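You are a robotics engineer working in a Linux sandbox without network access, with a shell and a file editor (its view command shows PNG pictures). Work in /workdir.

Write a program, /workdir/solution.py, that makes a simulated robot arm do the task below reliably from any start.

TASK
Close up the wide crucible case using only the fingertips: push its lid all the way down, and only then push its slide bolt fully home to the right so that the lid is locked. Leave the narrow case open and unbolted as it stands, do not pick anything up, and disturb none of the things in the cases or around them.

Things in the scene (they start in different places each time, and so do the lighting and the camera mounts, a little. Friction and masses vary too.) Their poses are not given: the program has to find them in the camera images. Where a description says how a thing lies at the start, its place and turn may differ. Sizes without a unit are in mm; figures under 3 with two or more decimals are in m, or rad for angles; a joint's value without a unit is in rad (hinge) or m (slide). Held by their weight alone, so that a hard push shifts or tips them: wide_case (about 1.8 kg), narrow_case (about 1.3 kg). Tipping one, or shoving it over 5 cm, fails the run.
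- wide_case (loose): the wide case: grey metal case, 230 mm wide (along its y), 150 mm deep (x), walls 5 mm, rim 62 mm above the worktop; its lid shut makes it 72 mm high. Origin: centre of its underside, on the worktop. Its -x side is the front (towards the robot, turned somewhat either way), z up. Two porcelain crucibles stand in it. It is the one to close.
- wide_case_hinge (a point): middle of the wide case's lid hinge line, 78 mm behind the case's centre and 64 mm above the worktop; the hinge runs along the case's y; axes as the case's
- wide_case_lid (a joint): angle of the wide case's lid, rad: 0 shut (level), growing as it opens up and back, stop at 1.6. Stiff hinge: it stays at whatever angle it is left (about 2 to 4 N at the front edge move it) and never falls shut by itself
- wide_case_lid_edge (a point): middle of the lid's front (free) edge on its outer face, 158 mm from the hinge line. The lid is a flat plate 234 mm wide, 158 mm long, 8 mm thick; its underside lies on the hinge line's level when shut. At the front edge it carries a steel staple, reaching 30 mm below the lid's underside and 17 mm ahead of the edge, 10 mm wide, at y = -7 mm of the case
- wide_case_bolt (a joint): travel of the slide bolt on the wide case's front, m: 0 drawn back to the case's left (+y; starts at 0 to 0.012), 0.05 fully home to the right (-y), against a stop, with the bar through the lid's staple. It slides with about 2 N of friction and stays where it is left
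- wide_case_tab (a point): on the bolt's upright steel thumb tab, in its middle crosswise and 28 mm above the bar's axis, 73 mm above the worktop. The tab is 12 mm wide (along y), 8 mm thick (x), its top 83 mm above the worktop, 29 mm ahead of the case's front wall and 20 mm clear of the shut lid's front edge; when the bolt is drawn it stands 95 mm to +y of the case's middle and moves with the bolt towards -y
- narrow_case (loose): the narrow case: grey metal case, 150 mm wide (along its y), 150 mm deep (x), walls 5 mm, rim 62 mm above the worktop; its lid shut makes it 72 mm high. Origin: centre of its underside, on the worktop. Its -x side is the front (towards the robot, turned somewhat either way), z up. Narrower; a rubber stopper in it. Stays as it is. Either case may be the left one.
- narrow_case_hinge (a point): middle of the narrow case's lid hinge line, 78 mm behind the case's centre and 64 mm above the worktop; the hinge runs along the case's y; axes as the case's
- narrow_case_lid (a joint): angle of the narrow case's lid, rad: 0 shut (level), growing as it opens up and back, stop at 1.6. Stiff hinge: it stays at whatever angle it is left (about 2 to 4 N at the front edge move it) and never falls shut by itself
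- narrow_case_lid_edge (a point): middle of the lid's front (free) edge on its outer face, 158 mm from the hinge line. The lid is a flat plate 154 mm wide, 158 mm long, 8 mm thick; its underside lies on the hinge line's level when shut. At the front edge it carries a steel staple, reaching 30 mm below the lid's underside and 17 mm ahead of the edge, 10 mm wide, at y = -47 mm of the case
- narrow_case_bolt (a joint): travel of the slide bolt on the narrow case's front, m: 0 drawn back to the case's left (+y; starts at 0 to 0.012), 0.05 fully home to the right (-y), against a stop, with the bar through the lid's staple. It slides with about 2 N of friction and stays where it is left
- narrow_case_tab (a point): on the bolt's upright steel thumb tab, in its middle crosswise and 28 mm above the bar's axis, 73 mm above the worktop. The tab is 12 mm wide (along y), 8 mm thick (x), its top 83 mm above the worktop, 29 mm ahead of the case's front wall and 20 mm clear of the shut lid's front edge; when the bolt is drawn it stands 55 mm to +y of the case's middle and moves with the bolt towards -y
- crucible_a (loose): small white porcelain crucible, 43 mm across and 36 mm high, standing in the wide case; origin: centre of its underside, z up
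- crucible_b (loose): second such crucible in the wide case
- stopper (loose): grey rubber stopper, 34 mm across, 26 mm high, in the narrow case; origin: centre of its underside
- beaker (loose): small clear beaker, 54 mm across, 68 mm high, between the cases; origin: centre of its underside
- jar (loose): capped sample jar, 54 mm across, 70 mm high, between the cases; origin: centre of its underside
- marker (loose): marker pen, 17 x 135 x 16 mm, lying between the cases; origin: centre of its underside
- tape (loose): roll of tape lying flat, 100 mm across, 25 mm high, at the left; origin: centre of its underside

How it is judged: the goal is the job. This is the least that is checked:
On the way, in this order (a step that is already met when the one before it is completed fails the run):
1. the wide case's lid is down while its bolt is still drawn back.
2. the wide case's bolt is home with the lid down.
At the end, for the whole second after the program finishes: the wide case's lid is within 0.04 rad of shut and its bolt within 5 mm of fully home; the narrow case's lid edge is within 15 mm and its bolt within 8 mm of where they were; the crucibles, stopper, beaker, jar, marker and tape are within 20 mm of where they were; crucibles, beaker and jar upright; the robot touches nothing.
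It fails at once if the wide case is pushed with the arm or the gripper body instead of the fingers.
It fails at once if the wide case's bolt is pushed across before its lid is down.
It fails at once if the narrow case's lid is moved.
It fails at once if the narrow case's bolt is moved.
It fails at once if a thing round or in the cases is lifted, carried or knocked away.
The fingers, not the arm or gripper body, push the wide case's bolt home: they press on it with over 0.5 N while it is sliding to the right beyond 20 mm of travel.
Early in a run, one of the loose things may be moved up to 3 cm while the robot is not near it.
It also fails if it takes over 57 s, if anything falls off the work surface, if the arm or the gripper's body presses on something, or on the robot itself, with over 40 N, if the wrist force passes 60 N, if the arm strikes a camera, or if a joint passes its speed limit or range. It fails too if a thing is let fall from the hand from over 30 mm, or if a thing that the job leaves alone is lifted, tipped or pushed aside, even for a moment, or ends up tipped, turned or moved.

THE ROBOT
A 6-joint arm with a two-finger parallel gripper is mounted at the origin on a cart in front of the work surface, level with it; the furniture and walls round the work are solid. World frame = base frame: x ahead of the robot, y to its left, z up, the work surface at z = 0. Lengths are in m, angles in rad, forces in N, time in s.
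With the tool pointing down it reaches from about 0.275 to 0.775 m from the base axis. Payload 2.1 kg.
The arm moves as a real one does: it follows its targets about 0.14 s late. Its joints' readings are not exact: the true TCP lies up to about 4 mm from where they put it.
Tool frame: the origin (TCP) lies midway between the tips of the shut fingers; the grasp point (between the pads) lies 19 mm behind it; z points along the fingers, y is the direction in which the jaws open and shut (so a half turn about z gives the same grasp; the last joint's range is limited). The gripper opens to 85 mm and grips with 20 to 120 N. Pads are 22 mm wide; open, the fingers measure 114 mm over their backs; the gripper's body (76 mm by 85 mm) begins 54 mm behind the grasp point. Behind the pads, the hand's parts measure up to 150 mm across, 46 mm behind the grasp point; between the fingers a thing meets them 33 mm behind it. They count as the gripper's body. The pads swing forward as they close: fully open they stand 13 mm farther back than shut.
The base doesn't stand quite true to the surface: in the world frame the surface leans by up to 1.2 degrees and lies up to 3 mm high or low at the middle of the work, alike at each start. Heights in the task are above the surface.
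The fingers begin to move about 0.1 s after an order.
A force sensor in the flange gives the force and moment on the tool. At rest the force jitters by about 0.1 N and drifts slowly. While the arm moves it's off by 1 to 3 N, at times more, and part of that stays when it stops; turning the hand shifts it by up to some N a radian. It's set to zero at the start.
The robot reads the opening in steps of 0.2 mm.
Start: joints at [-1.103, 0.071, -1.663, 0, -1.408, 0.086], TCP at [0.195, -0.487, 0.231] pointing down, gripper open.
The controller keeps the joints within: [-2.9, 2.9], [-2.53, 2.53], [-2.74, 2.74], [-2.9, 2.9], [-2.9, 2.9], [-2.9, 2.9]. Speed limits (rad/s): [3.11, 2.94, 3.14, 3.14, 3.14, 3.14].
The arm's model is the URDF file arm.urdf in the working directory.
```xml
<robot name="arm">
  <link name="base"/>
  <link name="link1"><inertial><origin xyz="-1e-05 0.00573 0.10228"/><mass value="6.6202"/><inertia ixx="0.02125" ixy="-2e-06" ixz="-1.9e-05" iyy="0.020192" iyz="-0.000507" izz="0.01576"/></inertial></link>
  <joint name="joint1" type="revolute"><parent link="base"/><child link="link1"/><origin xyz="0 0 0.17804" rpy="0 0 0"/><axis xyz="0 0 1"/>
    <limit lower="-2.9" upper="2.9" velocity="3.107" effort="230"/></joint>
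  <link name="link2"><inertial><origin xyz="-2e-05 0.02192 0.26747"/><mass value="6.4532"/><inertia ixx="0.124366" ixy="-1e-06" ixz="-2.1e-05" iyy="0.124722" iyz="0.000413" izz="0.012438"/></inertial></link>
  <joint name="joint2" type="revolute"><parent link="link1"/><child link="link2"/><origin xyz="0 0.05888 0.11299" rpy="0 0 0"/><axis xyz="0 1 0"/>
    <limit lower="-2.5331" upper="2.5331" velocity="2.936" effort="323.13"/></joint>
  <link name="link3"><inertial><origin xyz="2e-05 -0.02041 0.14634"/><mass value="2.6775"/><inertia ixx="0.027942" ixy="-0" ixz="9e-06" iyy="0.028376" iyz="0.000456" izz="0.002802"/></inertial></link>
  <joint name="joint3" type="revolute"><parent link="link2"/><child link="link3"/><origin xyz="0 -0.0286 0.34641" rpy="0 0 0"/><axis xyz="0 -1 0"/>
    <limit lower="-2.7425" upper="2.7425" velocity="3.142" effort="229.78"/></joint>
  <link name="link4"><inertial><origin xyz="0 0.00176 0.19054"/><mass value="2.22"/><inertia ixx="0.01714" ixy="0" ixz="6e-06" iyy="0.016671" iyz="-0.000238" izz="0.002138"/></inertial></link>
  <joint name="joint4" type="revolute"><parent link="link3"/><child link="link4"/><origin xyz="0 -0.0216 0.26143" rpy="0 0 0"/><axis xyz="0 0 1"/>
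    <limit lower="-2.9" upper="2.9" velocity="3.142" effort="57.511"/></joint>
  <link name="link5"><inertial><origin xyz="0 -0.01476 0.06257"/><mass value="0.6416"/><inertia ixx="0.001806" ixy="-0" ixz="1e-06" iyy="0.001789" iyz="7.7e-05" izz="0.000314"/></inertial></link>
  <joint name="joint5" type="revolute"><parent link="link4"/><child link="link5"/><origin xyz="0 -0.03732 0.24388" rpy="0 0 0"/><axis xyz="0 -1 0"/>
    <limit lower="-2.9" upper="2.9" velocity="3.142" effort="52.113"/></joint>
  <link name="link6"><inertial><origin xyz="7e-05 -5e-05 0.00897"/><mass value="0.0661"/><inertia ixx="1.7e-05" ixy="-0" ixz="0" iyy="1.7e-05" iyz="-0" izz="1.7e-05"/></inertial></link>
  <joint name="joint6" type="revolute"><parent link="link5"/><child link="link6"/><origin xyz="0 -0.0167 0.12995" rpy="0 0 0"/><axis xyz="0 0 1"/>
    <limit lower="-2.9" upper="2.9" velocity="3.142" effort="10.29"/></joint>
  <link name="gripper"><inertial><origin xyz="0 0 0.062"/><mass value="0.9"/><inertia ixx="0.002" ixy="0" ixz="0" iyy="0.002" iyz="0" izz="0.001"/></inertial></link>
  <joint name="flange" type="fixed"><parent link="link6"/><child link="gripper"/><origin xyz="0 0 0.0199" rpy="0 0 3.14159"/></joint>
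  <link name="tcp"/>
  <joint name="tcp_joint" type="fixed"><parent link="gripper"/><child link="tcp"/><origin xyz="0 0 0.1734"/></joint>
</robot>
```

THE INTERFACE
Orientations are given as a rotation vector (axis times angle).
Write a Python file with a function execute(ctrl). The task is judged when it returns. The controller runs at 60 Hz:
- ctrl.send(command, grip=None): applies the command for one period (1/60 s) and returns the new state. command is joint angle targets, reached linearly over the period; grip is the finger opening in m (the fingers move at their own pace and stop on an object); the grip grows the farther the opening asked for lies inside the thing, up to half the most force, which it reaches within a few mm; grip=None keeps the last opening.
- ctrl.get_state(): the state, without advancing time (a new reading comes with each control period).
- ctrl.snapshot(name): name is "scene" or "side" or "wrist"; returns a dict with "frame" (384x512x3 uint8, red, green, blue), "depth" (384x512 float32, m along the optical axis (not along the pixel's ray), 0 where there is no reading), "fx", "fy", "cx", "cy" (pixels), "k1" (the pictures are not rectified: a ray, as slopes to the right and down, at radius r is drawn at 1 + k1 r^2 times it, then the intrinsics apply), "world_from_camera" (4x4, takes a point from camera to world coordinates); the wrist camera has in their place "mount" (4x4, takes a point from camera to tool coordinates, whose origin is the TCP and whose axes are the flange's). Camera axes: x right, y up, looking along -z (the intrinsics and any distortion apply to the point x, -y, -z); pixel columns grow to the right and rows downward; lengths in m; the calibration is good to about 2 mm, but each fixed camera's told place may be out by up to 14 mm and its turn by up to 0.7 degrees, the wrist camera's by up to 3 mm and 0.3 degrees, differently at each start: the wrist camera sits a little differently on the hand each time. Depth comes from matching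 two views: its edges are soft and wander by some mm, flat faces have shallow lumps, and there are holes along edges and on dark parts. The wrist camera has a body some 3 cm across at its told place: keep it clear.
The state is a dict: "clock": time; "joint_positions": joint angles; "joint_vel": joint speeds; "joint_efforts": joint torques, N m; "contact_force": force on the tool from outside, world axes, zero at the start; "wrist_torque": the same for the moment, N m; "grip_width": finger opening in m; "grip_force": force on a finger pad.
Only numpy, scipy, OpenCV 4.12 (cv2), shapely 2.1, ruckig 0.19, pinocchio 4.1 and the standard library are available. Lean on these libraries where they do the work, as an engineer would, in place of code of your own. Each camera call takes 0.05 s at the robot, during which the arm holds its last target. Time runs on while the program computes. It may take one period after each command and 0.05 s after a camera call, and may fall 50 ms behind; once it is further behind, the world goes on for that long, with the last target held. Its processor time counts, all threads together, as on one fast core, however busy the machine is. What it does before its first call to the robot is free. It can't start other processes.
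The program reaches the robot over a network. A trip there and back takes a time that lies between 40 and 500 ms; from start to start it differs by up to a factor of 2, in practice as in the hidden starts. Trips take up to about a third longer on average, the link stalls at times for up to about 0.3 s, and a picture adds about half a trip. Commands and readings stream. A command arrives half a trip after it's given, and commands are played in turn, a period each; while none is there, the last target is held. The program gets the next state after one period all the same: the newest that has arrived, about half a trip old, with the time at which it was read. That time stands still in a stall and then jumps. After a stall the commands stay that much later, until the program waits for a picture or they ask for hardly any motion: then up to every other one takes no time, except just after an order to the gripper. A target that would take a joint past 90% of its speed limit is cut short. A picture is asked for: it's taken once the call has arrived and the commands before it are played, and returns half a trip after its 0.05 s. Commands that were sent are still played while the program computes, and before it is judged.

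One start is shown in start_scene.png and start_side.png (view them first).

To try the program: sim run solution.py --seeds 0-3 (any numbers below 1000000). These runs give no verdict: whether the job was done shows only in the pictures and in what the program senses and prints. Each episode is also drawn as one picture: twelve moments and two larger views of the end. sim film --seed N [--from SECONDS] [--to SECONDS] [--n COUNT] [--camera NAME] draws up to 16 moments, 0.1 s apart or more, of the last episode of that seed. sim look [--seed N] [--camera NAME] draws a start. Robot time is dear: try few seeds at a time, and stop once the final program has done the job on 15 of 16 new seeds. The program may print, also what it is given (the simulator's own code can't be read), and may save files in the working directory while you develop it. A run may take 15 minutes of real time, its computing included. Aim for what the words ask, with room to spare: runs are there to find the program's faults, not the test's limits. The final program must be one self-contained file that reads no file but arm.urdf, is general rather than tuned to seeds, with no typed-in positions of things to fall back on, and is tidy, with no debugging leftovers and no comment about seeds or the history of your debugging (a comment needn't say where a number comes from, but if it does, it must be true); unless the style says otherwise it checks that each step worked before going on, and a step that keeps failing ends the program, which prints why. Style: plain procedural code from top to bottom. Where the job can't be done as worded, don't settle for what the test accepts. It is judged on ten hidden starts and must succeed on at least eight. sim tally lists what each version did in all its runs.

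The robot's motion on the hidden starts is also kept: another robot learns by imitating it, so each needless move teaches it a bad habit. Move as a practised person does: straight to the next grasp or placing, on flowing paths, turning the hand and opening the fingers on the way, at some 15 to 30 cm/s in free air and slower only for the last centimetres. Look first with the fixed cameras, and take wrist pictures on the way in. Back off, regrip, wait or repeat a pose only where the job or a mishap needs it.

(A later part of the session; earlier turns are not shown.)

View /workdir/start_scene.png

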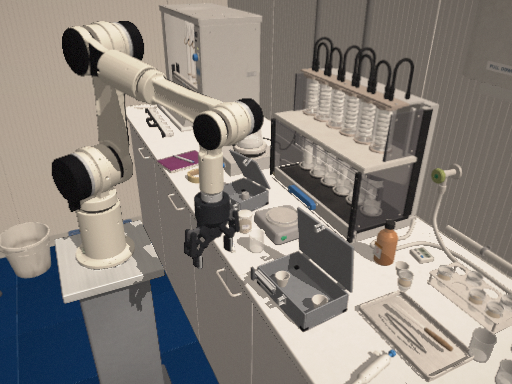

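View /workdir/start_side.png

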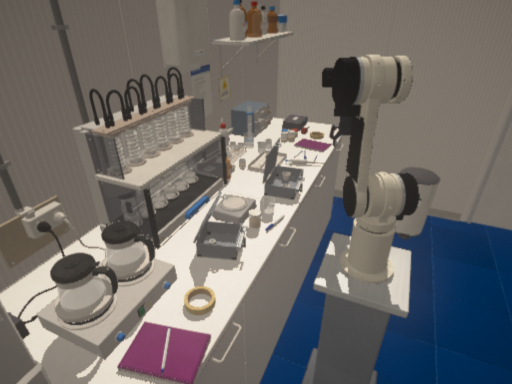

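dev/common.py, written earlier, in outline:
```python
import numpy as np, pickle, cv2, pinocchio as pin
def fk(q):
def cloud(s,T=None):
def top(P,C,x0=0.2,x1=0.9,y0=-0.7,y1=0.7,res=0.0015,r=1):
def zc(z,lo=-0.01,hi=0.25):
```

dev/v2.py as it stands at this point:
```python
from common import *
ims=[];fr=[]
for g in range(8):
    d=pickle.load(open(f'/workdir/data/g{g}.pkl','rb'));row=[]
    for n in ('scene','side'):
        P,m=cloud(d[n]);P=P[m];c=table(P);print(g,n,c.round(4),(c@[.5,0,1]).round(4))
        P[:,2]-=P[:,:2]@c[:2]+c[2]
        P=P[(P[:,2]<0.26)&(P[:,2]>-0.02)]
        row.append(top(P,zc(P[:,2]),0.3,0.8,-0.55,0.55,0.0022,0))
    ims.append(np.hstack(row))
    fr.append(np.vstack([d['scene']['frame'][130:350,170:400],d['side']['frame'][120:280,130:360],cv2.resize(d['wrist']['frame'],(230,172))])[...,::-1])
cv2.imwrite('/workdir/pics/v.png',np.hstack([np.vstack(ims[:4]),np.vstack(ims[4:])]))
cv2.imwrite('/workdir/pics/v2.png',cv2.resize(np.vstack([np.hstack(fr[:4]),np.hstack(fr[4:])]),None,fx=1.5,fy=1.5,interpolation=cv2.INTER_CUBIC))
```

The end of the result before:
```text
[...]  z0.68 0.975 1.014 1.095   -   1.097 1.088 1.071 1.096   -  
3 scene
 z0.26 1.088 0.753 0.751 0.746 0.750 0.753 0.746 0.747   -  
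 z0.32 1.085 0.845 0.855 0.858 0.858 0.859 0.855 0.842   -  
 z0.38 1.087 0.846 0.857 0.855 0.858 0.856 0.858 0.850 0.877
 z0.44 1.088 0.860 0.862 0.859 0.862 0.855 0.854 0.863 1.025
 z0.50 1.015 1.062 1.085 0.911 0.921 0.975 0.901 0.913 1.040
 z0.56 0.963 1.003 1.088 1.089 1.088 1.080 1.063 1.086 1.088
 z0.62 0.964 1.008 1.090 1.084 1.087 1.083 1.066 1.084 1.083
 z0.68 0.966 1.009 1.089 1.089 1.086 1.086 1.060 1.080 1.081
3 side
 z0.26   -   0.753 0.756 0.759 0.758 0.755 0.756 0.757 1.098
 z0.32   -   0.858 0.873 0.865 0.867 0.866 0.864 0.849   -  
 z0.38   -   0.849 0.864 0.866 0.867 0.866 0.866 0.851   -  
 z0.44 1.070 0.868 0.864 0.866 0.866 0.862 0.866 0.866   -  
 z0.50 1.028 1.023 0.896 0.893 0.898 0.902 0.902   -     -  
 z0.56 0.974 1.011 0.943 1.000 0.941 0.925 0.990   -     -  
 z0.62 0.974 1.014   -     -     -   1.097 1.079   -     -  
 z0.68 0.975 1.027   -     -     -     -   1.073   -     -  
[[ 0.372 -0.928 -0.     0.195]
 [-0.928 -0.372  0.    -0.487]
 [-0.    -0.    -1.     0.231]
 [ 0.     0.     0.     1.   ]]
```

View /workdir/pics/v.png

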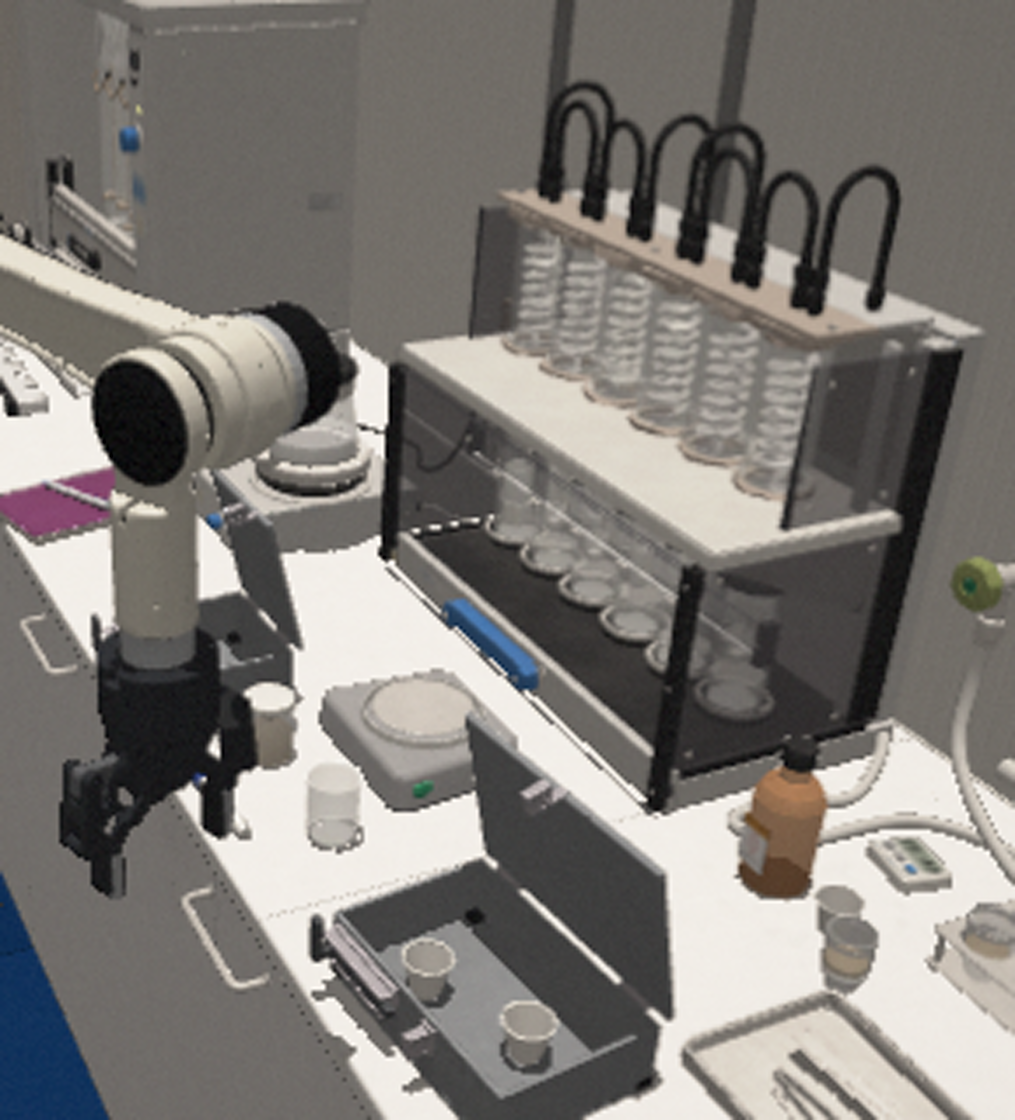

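```bash
cd /workdir/dev; cat > coarse.py <<'E'
from common import *
import time
CELL=0.005; X0,Y0,NX,NY=0.25,-0.70,110,280
def maps(P):
    def occ(k):
        g=np.zeros((NX,NY),np.float32)
        i=((P[k,0]-X0)/CELL+.5).astype(int);j=((P[k,1]-Y0)/CELL+.5).astype(int)
        m=(i>=0)&(i<NX)&(j>=0)&(j<NY);g[i[m],j[m]]=1
        return g
    wall=cv2.dilate(occ((P[:,2]>0.025)&(P[:,2]<0.072)),np.ones((3,3)))
    return wall
def kern(w,yaw):
    u=np.arange(-36,37)*CELL;X,Y=np.meshgrid(u,u,indexing='ij')
    c,s=np.cos(yaw),np.sin(yaw);x=c*X+s*Y;y=-s*X+c*Y
    d=np.maximum(abs(x)-0.0725,abs(y)-w/2+0.0025)
    ring=abs(d)<0.005; ends=ring&(abs(y)-w/2>abs(x)-0.075); longs=ring&~ends
    inner=(d<-0.018); outer=(d>0.018)&(d<0.035)
    return (0.5*ends/ends.sum()+0.5*longs/longs.sum()-0.6*inner/inner.sum()-0.4*outer/outer.sum()).astype(np.float32)
YAWS=np.arange(-0.7,0.71,0.1)
K={w:[kern(w,a) for a in YAWS] for w in (0.23,0.15)}
def peaks(wall,w,n=3):
    S=np.array([cv2.filter2D(wall,-1,k,borderType=cv2.BORDER_CONSTANT) for k in K[w]]);out=[]
    for _ in range(n):
        a,i,j=np.unravel_index(S.argmax(),S.shape);out.append((S[a,i,j],X0+i*CELL,Y0+j*CELL,YAWS[a]))
        S[:,max(i-25,0):i+25,max(j-25,0):j+25]=-1
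    return np.array(out)
if __name__=='__main__':
  for g in range(8):
    d=pickle.load(open(f'/workdir/data/g{g}.pkl','rb'))
    for n in ('scene','side'):
        P,m=cloud(d[n]);P=P[m];c=table(P);P[:,2]-=P[:,:2]@c[:2]+c[2]
        t=time.process_time();W=maps(P)
        for w in K: print(g,n,w,peaks(W,w).round(2).tolist())
  print(time.process_time()-t)
E
python coarse.py | sed 's/\(\.[0-9][0-9]\)[0-9]*/\1/g'
```

```text
0 scene 0.23 [[0.43, 0.5, -0.29, -0.0], [0.38, 0.66, -0.21, -0.5], [0.34, 0.66, 0.04, -0.6]]
0 scene 0.15 [[0.67, 0.51, -0.35, 0.2], [0.38, 0.68, -0.18, -0.5], [0.34, 0.51, 0.12, 0.5]]
0 side 0.23 [[0.76, 0.48, 0.15, 0.2], [0.39, 0.72, 0.56, -0.0], [0.36, 0.51, -0.29, -0.0]]
0 side 0.15 [[0.62, 0.5, -0.34, 0.2], [0.6, 0.48, 0.19, 0.2], [0.46, 0.72, 0.6, -0.0]]
1 scene 0.23 [[0.62, 0.5, -0.39, 0.2], [0.41, 0.51, -0.16, -0.2], [0.39, 0.66, -0.2, 0.7]]
1 scene 0.15 [[0.5, 0.5, -0.36, 0.2], [0.46, 0.51, 0.13, -0.0], [0.37, 0.72, 0.26, -0.4]]
1 side 0.23 [[0.71, 0.48, -0.4, 0.2], [0.42, 0.49, 0.08, -0.1], [0.41, 0.72, 0.55, -0.0]]
1 side 0.15 [[0.73, 0.5, 0.12, -0.4], [0.61, 0.49, -0.42, 0.2], [0.46, 0.72, 0.58, -0.0]]
2 scene 0.23 [[0.63, 0.59, 0.16, -0.0], [0.36, 0.69, -0.2, -0.3], [0.34, 0.7, -0.43, 0.2]]
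2 scene 0.15 [[0.71, 0.53, -0.38, -0.0], [0.61, 0.58, 0.18, -0.0], [0.42, 0.58, -0.24, -0.4]]
2 side 0.23 [[0.71, 0.61, 0.15, -0.0], [0.37, 0.55, -0.34, -0.0], [0.37, 0.73, 0.57, 0.1]]
2 side 0.15 [[0.73, 0.55, -0.39, -0.0], [0.61, 0.61, 0.12, -0.0], [0.44, 0.72, 0.6, -0.0]]
3 scene 0.23 [[0.64, 0.46, -0.48, 0.1], [0.36, 0.7, 0.45, -0.0], [0.36, 0.7, 0.23, 0.1]]
3 scene 0.15 [[0.53, 0.46, -0.44, 0.2], [0.43, 0.7, 0.4, -0.0], [0.39, 0.49, -0.26, -0.4]]
3 side 0.23 [[0.76, 0.46, -0.49, 0.1], [0.47, 0.45, 0.05, 0.1], [0.45, 0.7, -0.2, -0.0]]
3 side 0.15 [[0.74, 0.45, 0.09, -0.0], [0.67, 0.46, -0.45, 0.2], [0.45, 0.72, 0.59, -0.0]]
4 scene 0.23 [[0.45, 0.48, -0.31, -0.0], [0.35, 0.68, 0.24, -0.5], [0.35, 0.66, -0.14, -0.5]]
4 scene 0.15 [[0.74, 0.48, -0.35, -0.0], [0.42, 0.5, -0.21, -0.2], [0.4, 0.69, 0.27, -0.5]]
4 side 0.23 [[0.67, 0.5, 0.19, -0.4], [0.41, 0.68, 0.2, 0.6], [0.39, 0.72, 0.56, -0.0]]
4 side 0.15 [[0.67, 0.5, -0.37, -0.0], [0.56, 0.52, 0.22, -0.5], [0.46, 0.72, 0.59, -0.0]]
5 scene 0.23 [[0.69, 0.45, -0.46, -0.0], [0.4, 0.68, 0.23, -0.0], [0.36, 0.71, 0.45, -0.1]]
5 scene 0.15 [[0.57, 0.45, -0.48, -0.0], [0.41, 0.7, 0.4, -0.1], [0.4, 0.68, 0.26, -0.1]]
5 side 0.23 [[0.78, 0.46, -0.47, -0.0], [0.41, 0.67, 0.21, 0.6], [0.39, 0.72, 0.56, -0.0]]
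5 side 0.15 [[0.74, 0.49, 0.17, -0.0], [0.64, 0.46, -0.5, -0.0], [0.46, 0.72, 0.59, -0.0]]
6 scene 0.23 [[0.41, 0.42, 0.2, -0.2], [0.37, 0.68, 0.25, 0.4], [0.37, 0.66, -0.27, -0.7]]
6 scene 0.15 [[0.68, 0.52, -0.4, -0.4], [0.46, 0.43, 0.23, -0.2], [0.37, 0.68, 0.28, -0.0]]
6 side 0.23 [[0.78, 0.44, 0.19, 0.1], [0.44, 0.45, -0.02, -0.0], [0.39, 0.72, 0.56, -0.0]]
6 side 0.15 [[0.76, 0.51, -0.4, -0.4], [0.73, 0.44, 0.16, 0.1], [0.46, 0.72, 0.6, -0.0]]
7 scene 0.23 [[0.6, 0.46, -0.42, -0.2], [0.38, 0.62, 0.06, 0.6], [0.36, 0.7, -0.2, -0.0]]
7 scene 0.15 [[0.51, 0.46, -0.38, -0.2], [0.38, 0.7, -0.23, -0.3], [0.37, 0.56, 0.06, 0.6]]
7 side 0.23 [[0.66, 0.47, -0.42, -0.2], [0.45, 0.66, 0.24, 0.6], [0.38, 0.72, 0.57, -0.0]]
7 side 0.15 [[0.79, 0.51, 0.19, 0.4], [0.58, 0.46, -0.44, -0.2], [0.45, 0.72, 0.6, -0.0]]
0.04
```

```bash
cd /workdir; cat > dev/look.py <<'E'
import sys,os,pickle
sys.path.insert(0,'/workdir/dev')
from common import *
from coarse import maps,peaks
def pose(p):
    c,s=np.cos(p[3]),np.sin(p[3])
    return pin.SE3(np.array([[c,s,0],[s,-c,0],[0,0,-1.]]),np.array(p[:3]))
def ik(q,p):
    G=pose(p)
    for _ in range(3):
        J=pin.computeFrameJacobian(model,data,q,TCP); pin.framesForwardKinematics(model,data,q)
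        q=q+np.linalg.solve(J,pin.log6(data.oMf[TCP].actInv(G)).vector)
    return q
def go(ctrl,q,pts,v=0.28):
    T=fk(q);p=np.r_[T[:3,3],np.arctan2(T[1,0],T[0,0])];L=[p]
    for w in pts:
        n=max(int(np.linalg.norm(w[:3]-p[:3])/v*60),int(abs(w[3]-p[3])*60),2);L+=list(np.linspace(p,w,n+1)[1:]);p=w
    L=np.array([L[0]]*23+L+[L[-1]]*23);h=np.hanning(26)[1:-1];h/=h.sum()
    L=np.stack([np.convolve(L[:,i],h,'valid') for i in range(4)],1)
    for p in L:
        q=ik(q,p);s=ctrl.send(q,0.0);LOG.append((q,s))
    return q
LOG=[]
def execute(ctrl):
    d={n:ctrl.snapshot(n) for n in('scene','side')};best=[]
    for n in('scene','side'):
        P,m=cloud(d[n]);P=P[m][::2];c=table(P);P,m=cloud(d[n]);P=P[m];P[:,2]-=P[:,:2]@c[:2]+c[2]
        best.append(peaks(maps(P),0.23,1)[0])
    _,x,y,a=max(best,key=lambda b:b[0]);print(x,y,a);d['coarse']=(x,y,a)
    W=lambda u,v,z:np.array([x+u*np.cos(a)-v*np.sin(a),y+u*np.sin(a)+v*np.cos(a),z,a])
    q=ctrl.get_state()['joint_positions'];d['w']=[]
    for pts in ([np.array([0.26,-0.44,0.30,-1.0]),W(-0.11,0,0.30)],[W(-0.04,0.0,0.29)]):
        q=go(ctrl,q,pts)
        for _ in range(12): LOG.append((q,ctrl.send(q)))
        s=ctrl.snapshot('wrist');d['w'].append((s,ctrl.get_state(),q))
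    d['log']=LOG
    i=0
    while os.path.exists(f'data/w{i}.pkl'): i+=1
    pickle.dump(d,open(f'data/w{i}.pkl','wb'))
E
for s in 0 1 2 5; do sim run dev/look.py --seeds $s; done
cd dev; cat > v4.py <<'E'
from common import *
R=[]
for g in range(4):
    d=pickle.load(open(f'/workdir/data/w{g}.pkl','rb'));r=[]
    for s,st,q in d['w']:
        P,m=cloud(s,fk(st['joint_positions'])@s['mount']);z=zc(P[...,2]);z[~m]=0
        print(table(P[m]),(st['joint_positions']-q).round(4))
        r+=[s['frame'][...,::-1],z]
    R.append(np.hstack(r))
cv2.imwrite('/workdir/pics/v.png',np.vstack(R))
E
python v4.py
```

View /workdir/pics/v.png

```text
seed 0: ran (6.12 s, 0.1 s of it while the program computed)
  peaks (forces smoothed over 0.04 s; joint_speed as a share of its limit): {'wrist_N': 1.19, 'joint_speed': 0.26}
  printed:
    0.485 0.14500000000000002 0.19999999999999984
seed 0 drawn, picture: /workdir/pics/film_9_0.png
1 run
seed 1: ran (4.95 s, 0.07 s of it while the program computed)
  peaks (forces smoothed over 0.04 s; joint_speed as a share of its limit): {'wrist_N': 1.21, 'joint_speed': 0.27}
  printed:
    0.485 -0.40499999999999997 0.19999999999999984
seed 1 drawn, picture: /workdir/pics/film_10_1.png
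1 run
seed 2: ran (6.45 s, 0.07 s of it while the program computed)
  peaks (forces smoothed over 0.04 s; joint_speed as a share of its limit): {'wrist_N': 1.21, 'joint_speed': 0.22}
  printed:
    0.61 0.14500000000000002 -1.1102230246251565e-16
seed 2 drawn, picture: /workdir/pics/film_11_2.png
1 run
seed 5: ran (5.03 s, 0.07 s of it while the program computed)
  peaks (forces smoothed over 0.04 s; joint_speed as a share of its limit): {'wrist_N': 1.16, 'joint_speed': 0.29}
  printed:
    0.455 -0.47 -1.1102230246251565e-16
seed 5 drawn, picture: /workdir/pics/film_12_5.png
1 run
[0.00148801 0.02672202 0.0048242 ] [-0.0011 -0.0025 -0.0006  0.0001 -0.0005 -0.0001]
[-0.00185789  0.02690941  0.00671027] [ 0.0003 -0.0018 -0.0007  0.0001 -0.0001  0.0001]
[0.00453291 0.01777673 0.00572931] [ 0.001  -0.0016 -0.0003  0.0001 -0.0001  0.0008]
[-0.00164357  0.0164202   0.00823822] [-0.0005 -0.0005 -0.0006  0.0001 -0.0001 -0.0002]
[0.00136691 0.02071304 0.00233035] [-0.0008 -0.0027 -0.0009  0.0001 -0.0004  0.    ]
[0.00051403 0.02015931 0.0028159 ] [ 0.0004 -0.0016 -0.0006  0.0001  0.0002  0.    ]
[-0.01322521  0.00252515  0.00560367] [ 0.0013 -0.0019 -0.0004  0.0001 -0.      0.0009]
[-0.00846291  0.01093456  0.00581972] [-0.0006 -0.0007 -0.0008  0.0001 -0.     -0.0003]
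```

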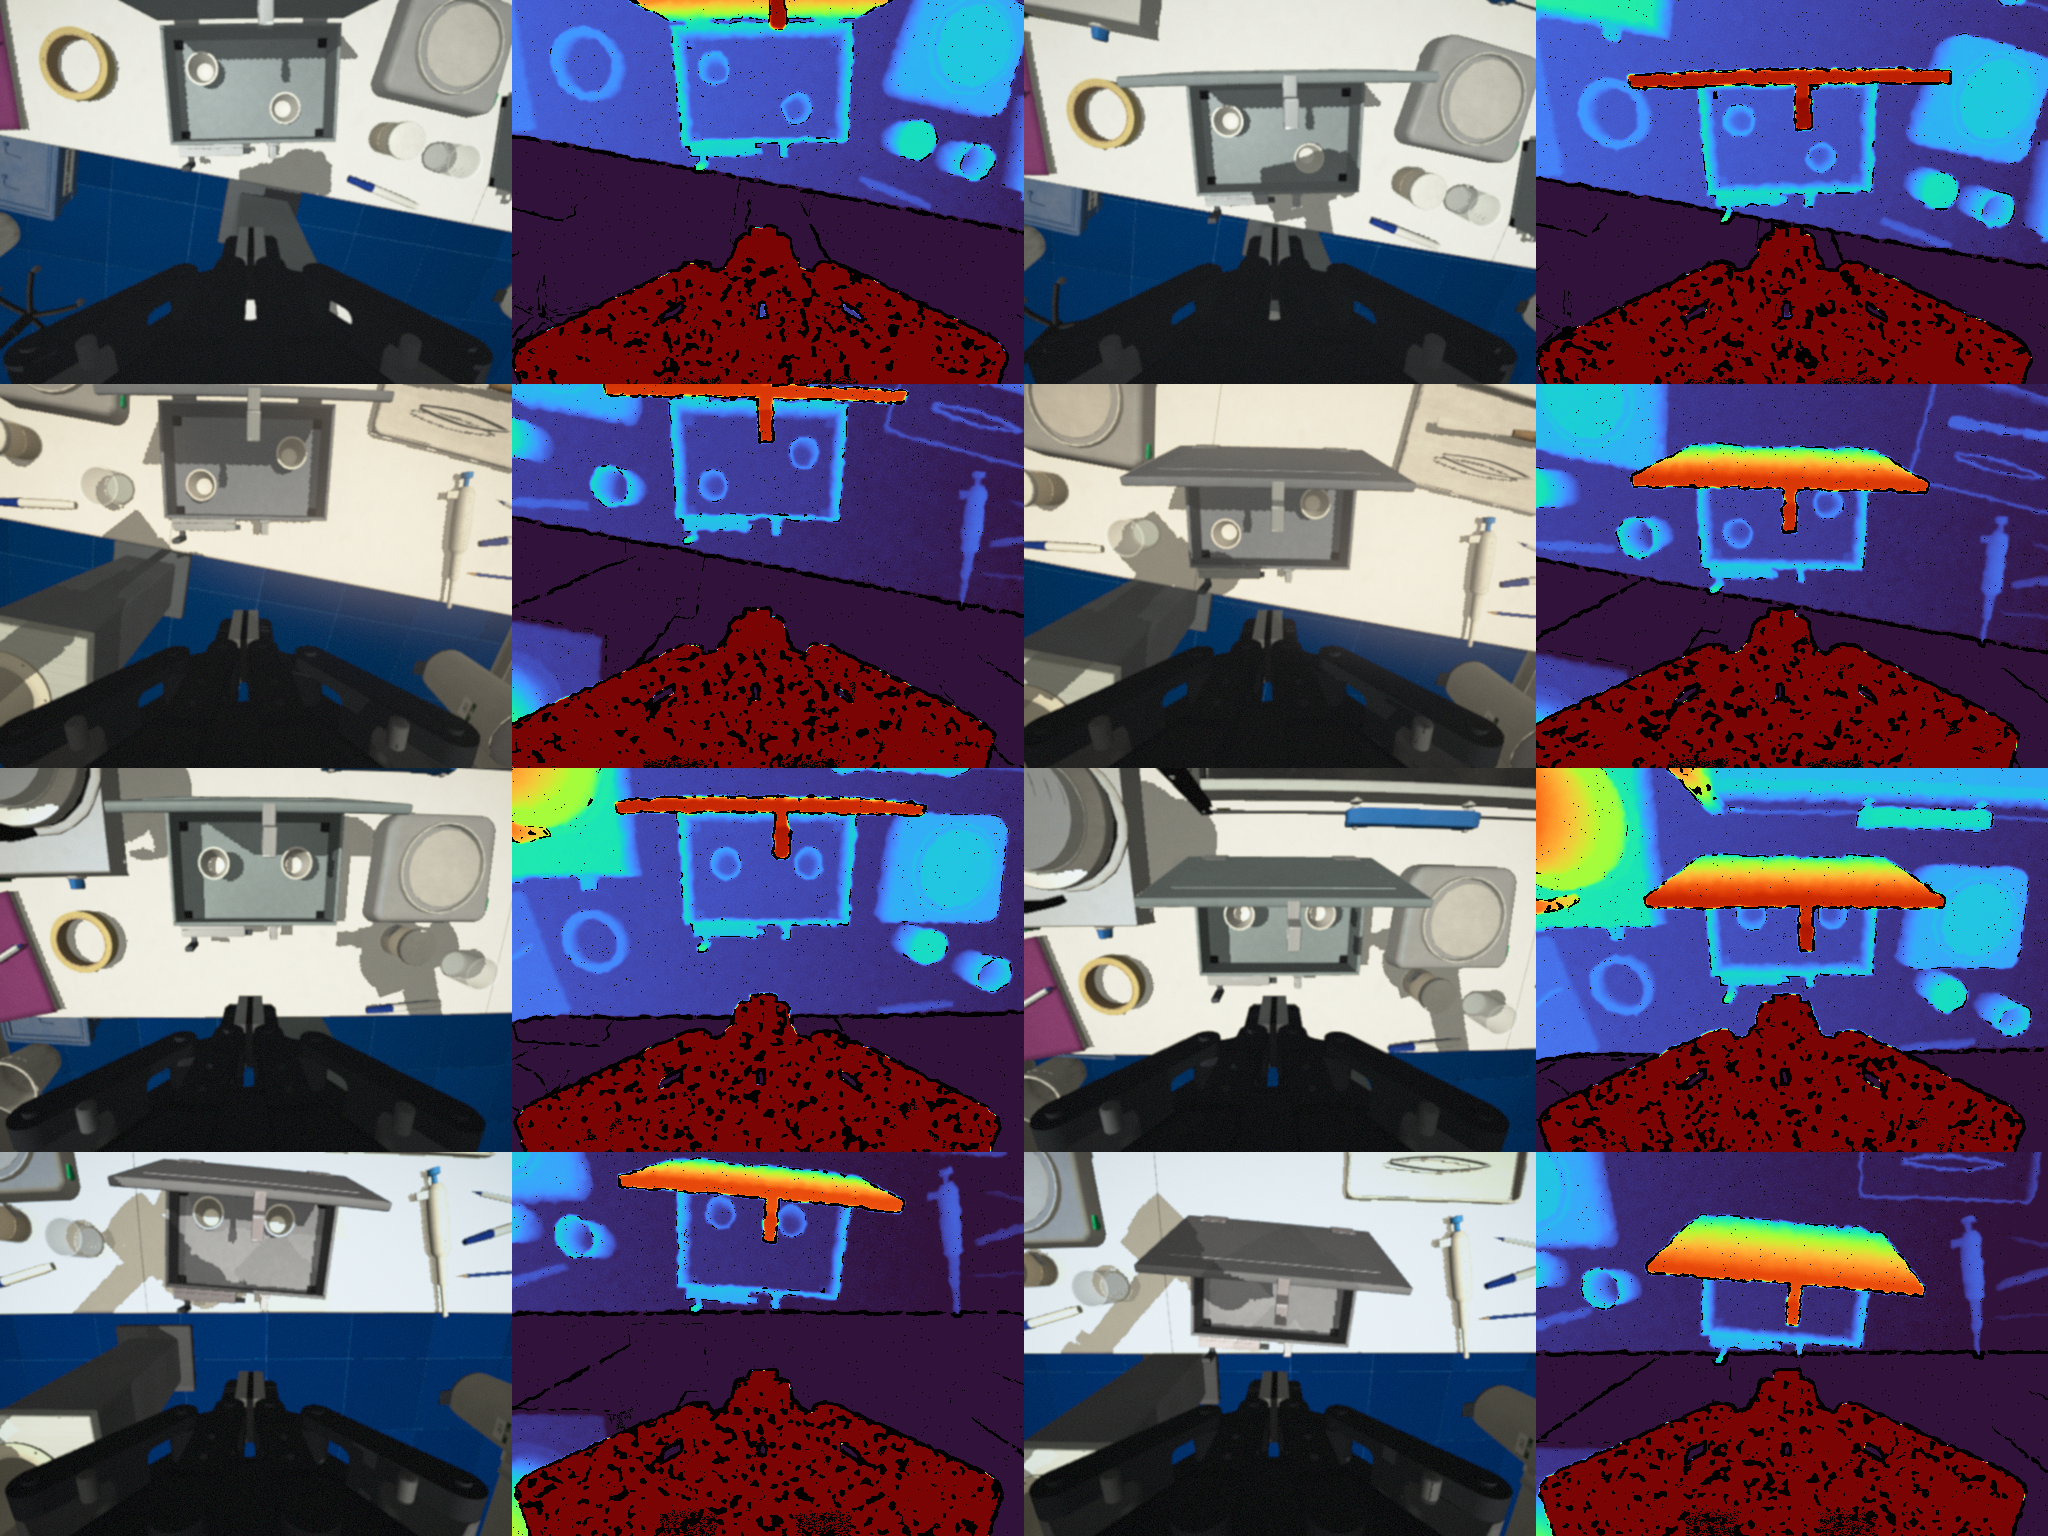

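```bash
cd /workdir; cat > solution.py <<'E'
"""Shut the wide crucible case with the fingertips, then push its slide bolt home.

The fixed cameras tell which case is the wide one and roughly where it stands.
Wrist pictures give its exact pose, its lid angle and the place of the bolt's tab.
The shut fingers point down throughout, and both pushes end on a felt stop.

A "case" is the 4x4 pose of the wide case in the world. A "hand" is the array
(x, y, z, yaw) of the TCP in the world, with the fingers pointing down.
"""
import cv2
import numpy as np
import pinocchio as pin
from scipy.optimize import least_squares

# The cases, in their own frame (m).
WIDE, NARROW, DEPTH, WALL, RIM = 0.230, 0.150, 0.150, 0.005, 0.062
HINGE_X, HINGE_Z = 0.078, 0.064
LID_LENGTH, LID_WIDTH, LID_THICK = 0.158, 0.234, 0.008
LID_TOP = HINGE_Z + LID_THICK
STAPLE_Y = -0.007
TAB_X, TAB_Y, TAB_TOP, TAB_WIDTH = -0.104, 0.095, 0.083, 0.012
BOLT_HOME = 0.050

# The top-view grid on which cases are searched for: the worktop within the arm's reach.
CELL = 0.005
GRID_CORNER = np.array([0.25, -0.75])
GRID_SHAPE = (110, 300)
YAWS = np.linspace(-0.8, 0.8, 17)

RATE = 60

MODEL = pin.buildModelFromUrdf("arm.urdf")
DATA = MODEL.createData()
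TCP = MODEL.getFrameId("tcp")


# ---------------------------------------------------------------- geometry

def tcp_pose(joints):
    pin.framesForwardKinematics(MODEL, DATA, np.asarray(joints))
    return DATA.oMf[TCP].homogeneous.copy()


def turned(yaw, x=0.0, y=0.0):
    c, s = np.cos(yaw), np.sin(yaw)
    return np.array([[c, -s, 0, x], [s, c, 0, y], [0, 0, 1, 0], [0, 0, 0, 1]])


def yaw_of(frame):
    return np.arctan2(frame[1, 0], frame[0, 0])


def into(frame, points):
    """The points as seen from the frame."""
    return (points - frame[:3, 3]) @ frame[:3, :3]


# -------------------------------------------------------------- perception

def point_cloud(shot, camera):
    """World points of a picture's depth readings."""
    rows, cols = np.nonzero(shot["depth"])
    drawn = np.array([(cols - shot["cx"]) / shot["fx"], (rows - shot["cy"]) / shot["fy"]])
    ray = drawn
    for _ in range(3):
        ray = drawn / (1 + shot["k1"] * (ray[0] ** 2 + ray[1] ** 2))
    depth = shot["depth"][rows, cols]
    return np.column_stack([ray[0] * depth, -ray[1] * depth, -depth]) @ camera[:3, :3].T + camera[:3, 3]


def worktop_frame(points):
    """The world frame, raised and leant so that its xy plane is the worktop seen in the points."""
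    low = points[np.abs(points[:, 2]) < 0.05]
    low = low[::len(low) // 2500 + 1]
    basis = np.column_stack([low[:, :2], np.ones(len(low))])
    triples = np.random.default_rng(0).integers(len(low), size=(120, 3))
    planes = (np.linalg.pinv(basis[triples]) @ low[triples, 2:])[..., 0]
    plane = planes[np.argmax((np.abs(planes @ basis.T - low[:, 2]) < 0.0025).sum(axis=1))]
    for _ in range(3):
        on = np.abs(basis @ plane - low[:, 2]) < 0.003
        plane = np.linalg.lstsq(basis[on], low[on, 2], rcond=None)[0]
    frame = np.eye(4)
    frame[:3, :3] = pin.exp3(np.array([plane[1], -plane[0], 0.0]))
    frame[2, 3] = plane[2]
    return frame


def outline_template(width, yaw):
    """Top-view filter that rewards walls on a case's outline and free space on both sides of it."""
    ticks = np.arange(-36, 37) * CELL
    gx, gy = np.meshgrid(ticks, ticks, indexing="ij")
    off_x = np.abs(np.cos(yaw) * gx + np.sin(yaw) * gy) - (DEPTH - WALL) / 2
    off_y = np.abs(np.cos(yaw) * gy - np.sin(yaw) * gx) - (width - WALL) / 2
    off = np.maximum(off_x, off_y)
    on_wall = np.abs(off) < WALL
    parts = ((0.5, on_wall & (off_y > off_x)), (0.5, on_wall & (off_y <= off_x)),
             (-0.6, off < -0.018), (-0.4, (off > 0.018) & (off < 0.035)))
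    return sum(weight * part / part.sum() for weight, part in parts).astype(np.float32)


TEMPLATES = {width: [outline_template(width, yaw) for yaw in YAWS] for width in (WIDE, NARROW)}
GRID = GRID_CORNER + CELL * np.moveaxis(np.indices(GRID_SHAPE), 0, -1)


def outline_scores(points, width):
    """How well a case of this width fits at each yaw and grid cell; points in the worktop frame."""
    walls = points[(points[:, 2] > 0.025) & (points[:, 2] < LID_TOP)]
    cells = np.rint((walls[:, :2] - GRID_CORNER) / CELL).astype(int)
    cells = cells[((cells >= 0) & (cells < GRID_SHAPE)).all(axis=1)]
    seen = np.zeros(GRID_SHAPE, np.float32)
    seen[cells[:, 0], cells[:, 1]] = 1
    seen = cv2.dilate(seen, np.ones((3, 3), np.uint8))
    return np.array([cv2.filter2D(seen, -1, template, borderType=cv2.BORDER_CONSTANT)
                     for template in TEMPLATES[width]])


def best_outline(scores):
    """Score and (yaw, x, y) of the best fit."""
    k, i, j = np.unravel_index(np.argmax(scores), scores.shape)
    return scores[k, i, j], np.array([YAWS[k], *GRID[i, j]])


def grid_distance(xy):
    return np.linalg.norm(GRID - xy, axis=-1)


def box_distance(x, y, z, low, high):
    """Signed distance of points from a box given by two corners."""
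    out = [np.maximum(a - p, p - b) for p, a, b in zip((x, y, z), low, high)]
    outside = np.sqrt(sum(np.maximum(o, 0) ** 2 for o in out))
    return outside + np.minimum(np.maximum(np.maximum(out[0], out[1]), out[2]), 0)


def lid_distance(points, angle):
    """Distance of points, in the case's frame, from the lid and its staple."""
    back, y, up = points[:, 0] - HINGE_X, points[:, 1], points[:, 2] - HINGE_Z
    along = up * np.sin(angle) - back * np.cos(angle)
    above = up * np.cos(angle) + back * np.sin(angle)
    plate = box_distance(along, y, above, (0, -LID_WIDTH / 2, 0), (LID_LENGTH, LID_WIDTH / 2, LID_THICK))
    staple = box_distance(along, y - STAPLE_Y, above, (LID_LENGTH, -0.005, -0.030), (LID_LENGTH + 0.017, 0.005, 0.004))
    return np.minimum(plate, staple)


def wall_distance(points):
    """Distance of points, in the case's frame, from the four walls."""
    off = np.maximum(np.abs(points[:, 0]) - (DEPTH - WALL) / 2, np.abs(points[:, 1]) - (WIDE - WALL) / 2)
    return np.hypot(off, np.maximum(points[:, 2] - RIM, 0))


def case_distance(points, fit):
    """Distance of points, in the worktop frame, from a case at fit = (yaw, x, y, lid angle)."""
    local = into(turned(*fit[:3]), points)
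    return np.minimum(wall_distance(local), lid_distance(local, fit[3]))


def fit_open_case(points, guess):
    """Pose and lid angle of the open wide case near the guess, and the share of points they explain."""
    around = points[np.linalg.norm(points[:, :2] - guess[:2, 3], axis=1) < 0.26]
    worktop = worktop_frame(around)
    around = into(worktop, around)
    scores = outline_scores(around, WIDE)
    scores[:, grid_distance(guess[:2, 3]) > 0.07] = -1
    scores[np.abs(YAWS - yaw_of(guess)) > 0.25] = -1
    _, place = best_outline(scores)

    local = into(turned(*place), around)
    near = (np.abs(local[:, 0]) < 0.11) & (np.abs(local[:, 1]) < 0.14) & (local[:, 2] < 0.26)
    walls = around[near & (local[:, 2] > 0.04) & (local[:, 2] < 0.08)]
    lid = around[near & (local[:, 2] >= 0.08)]
    sample = np.vstack([part[::len(part) // 900 + 1] for part in (walls, lid)])
    angles = np.arange(0, 1.65, 0.05)
    angle = min(angles, key=lambda a: np.minimum(np.abs(case_distance(sample, [*place, a])), 0.03).sum())
    fit = np.array([*place, angle])
    for scale in (0.008, 0.002):
        fit = least_squares(lambda f: case_distance(sample, f), fit, loss="cauchy", f_scale=scale,
                            x_scale=[0.1, 0.01, 0.01, 0.1], ftol=1e-4, max_nfev=20).x
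    explained = np.mean(np.abs(case_distance(sample, fit)) < 0.007)
    return worktop @ turned(*fit[:3]), fit[3], explained
E
cd dev; cat >> common.py <<'E'
def proj(s,cam,W):
    p=(W-cam[:3,3])@cam[:3,:3];x=p[:,0]/-p[:,2];y=-p[:,1]/-p[:,2];k=1+s['k1']*(x*x+y*y)
    return np.c_[x*k*s['fx']+s['cx'],y*k*s['fy']+s['cy']]
def overlay(s,cam,case,ang,bolt=0.0,Z=3):
    im=cv2.resize(s['frame'][...,::-1],None,fx=Z,fy=Z,interpolation=cv2.INTER_CUBIC)
    def poly(L,col):
        L=np.array(L+L[:1]);L=np.vstack([np.linspace(a,b,10) for a,b in zip(L[:-1],L[1:])])
        uv=(proj(s,cam,L@case[:3,:3].T+case[:3,3])+.5)*Z-.5
        cv2.polylines(im,[np.rint(uv).astype(np.int32)],False,col,1)
    poly([(-.075,-.115,.062),(-.075,.115,.062),(.075,.115,.062),(.075,-.115,.062)],(0,255,0))
    l=lambda a,y,h:(.078-a*np.cos(ang)+h*np.sin(ang),y,.064+a*np.sin(ang)+h*np.cos(ang))
    poly([l(0,-.117,.008),l(0,.117,.008),l(.158,.117,.008),l(.158,-.117,.008)],(0,0,255))
    y=.095-bolt
    poly([(-.108,y-.006,.083),(-.108,y+.006,.083),(-.1,y+.006,.083),(-.1,y-.006,.083)],(255,0,255))
    return im
E
cat > v5.py <<'E'
from common import *
import sys,os,time;os.chdir('/workdir');sys.path.insert(0,'.');import solution as S
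R=[]
for g in range(4):
    d=pickle.load(open(f'/workdir/data/w{g}.pkl','rb'));x,y,a=d['coarse']
    for s,st,q in d['w']:
        cam=fk(st['joint_positions'])@s['mount'];t=time.process_time()
        P=S.point_cloud(s,cam);c,ang,e=S.fit_open_case(P,S.turned(a,x+.02,y-.02))
        print(g,c[:3,3].round(4),round(S.yaw_of(c),3),round(ang,3),round(e,2),round(time.process_time()-t,2))
    R.append(overlay(s,cam,c,ang)[120:760,250:1300])
cv2.imwrite('/workdir/pics/v.png',np.vstack([np.hstack(R[:2]),np.hstack(R[2:])]))
E
OMP_NUM_THREADS=1 python v5.py
```

View /workdir/pics/v.png

```text
0 [0.484  0.1457 0.0091] 0.218 1.418 0.92 0.08
0 [0.4872 0.1466 0.0096] 0.223 1.388 0.88 0.06
1 [ 4.930e-01 -3.931e-01  4.000e-04] 0.194 1.24 0.92 0.07
1 [ 0.4963 -0.395   0.0006] 0.181 1.228 0.88 0.06
2 [0.5892 0.1418 0.0059] 0.002 1.282 0.89 0.06
2 [0.5918 0.1413 0.0058] -0.001 1.263 0.87 0.06
3 [ 0.4583 -0.4662 -0.0053] -0.079 1.145 0.87 0.06
3 [ 0.4599 -0.4666 -0.0048] -0.084 1.137 0.87 0.06
```

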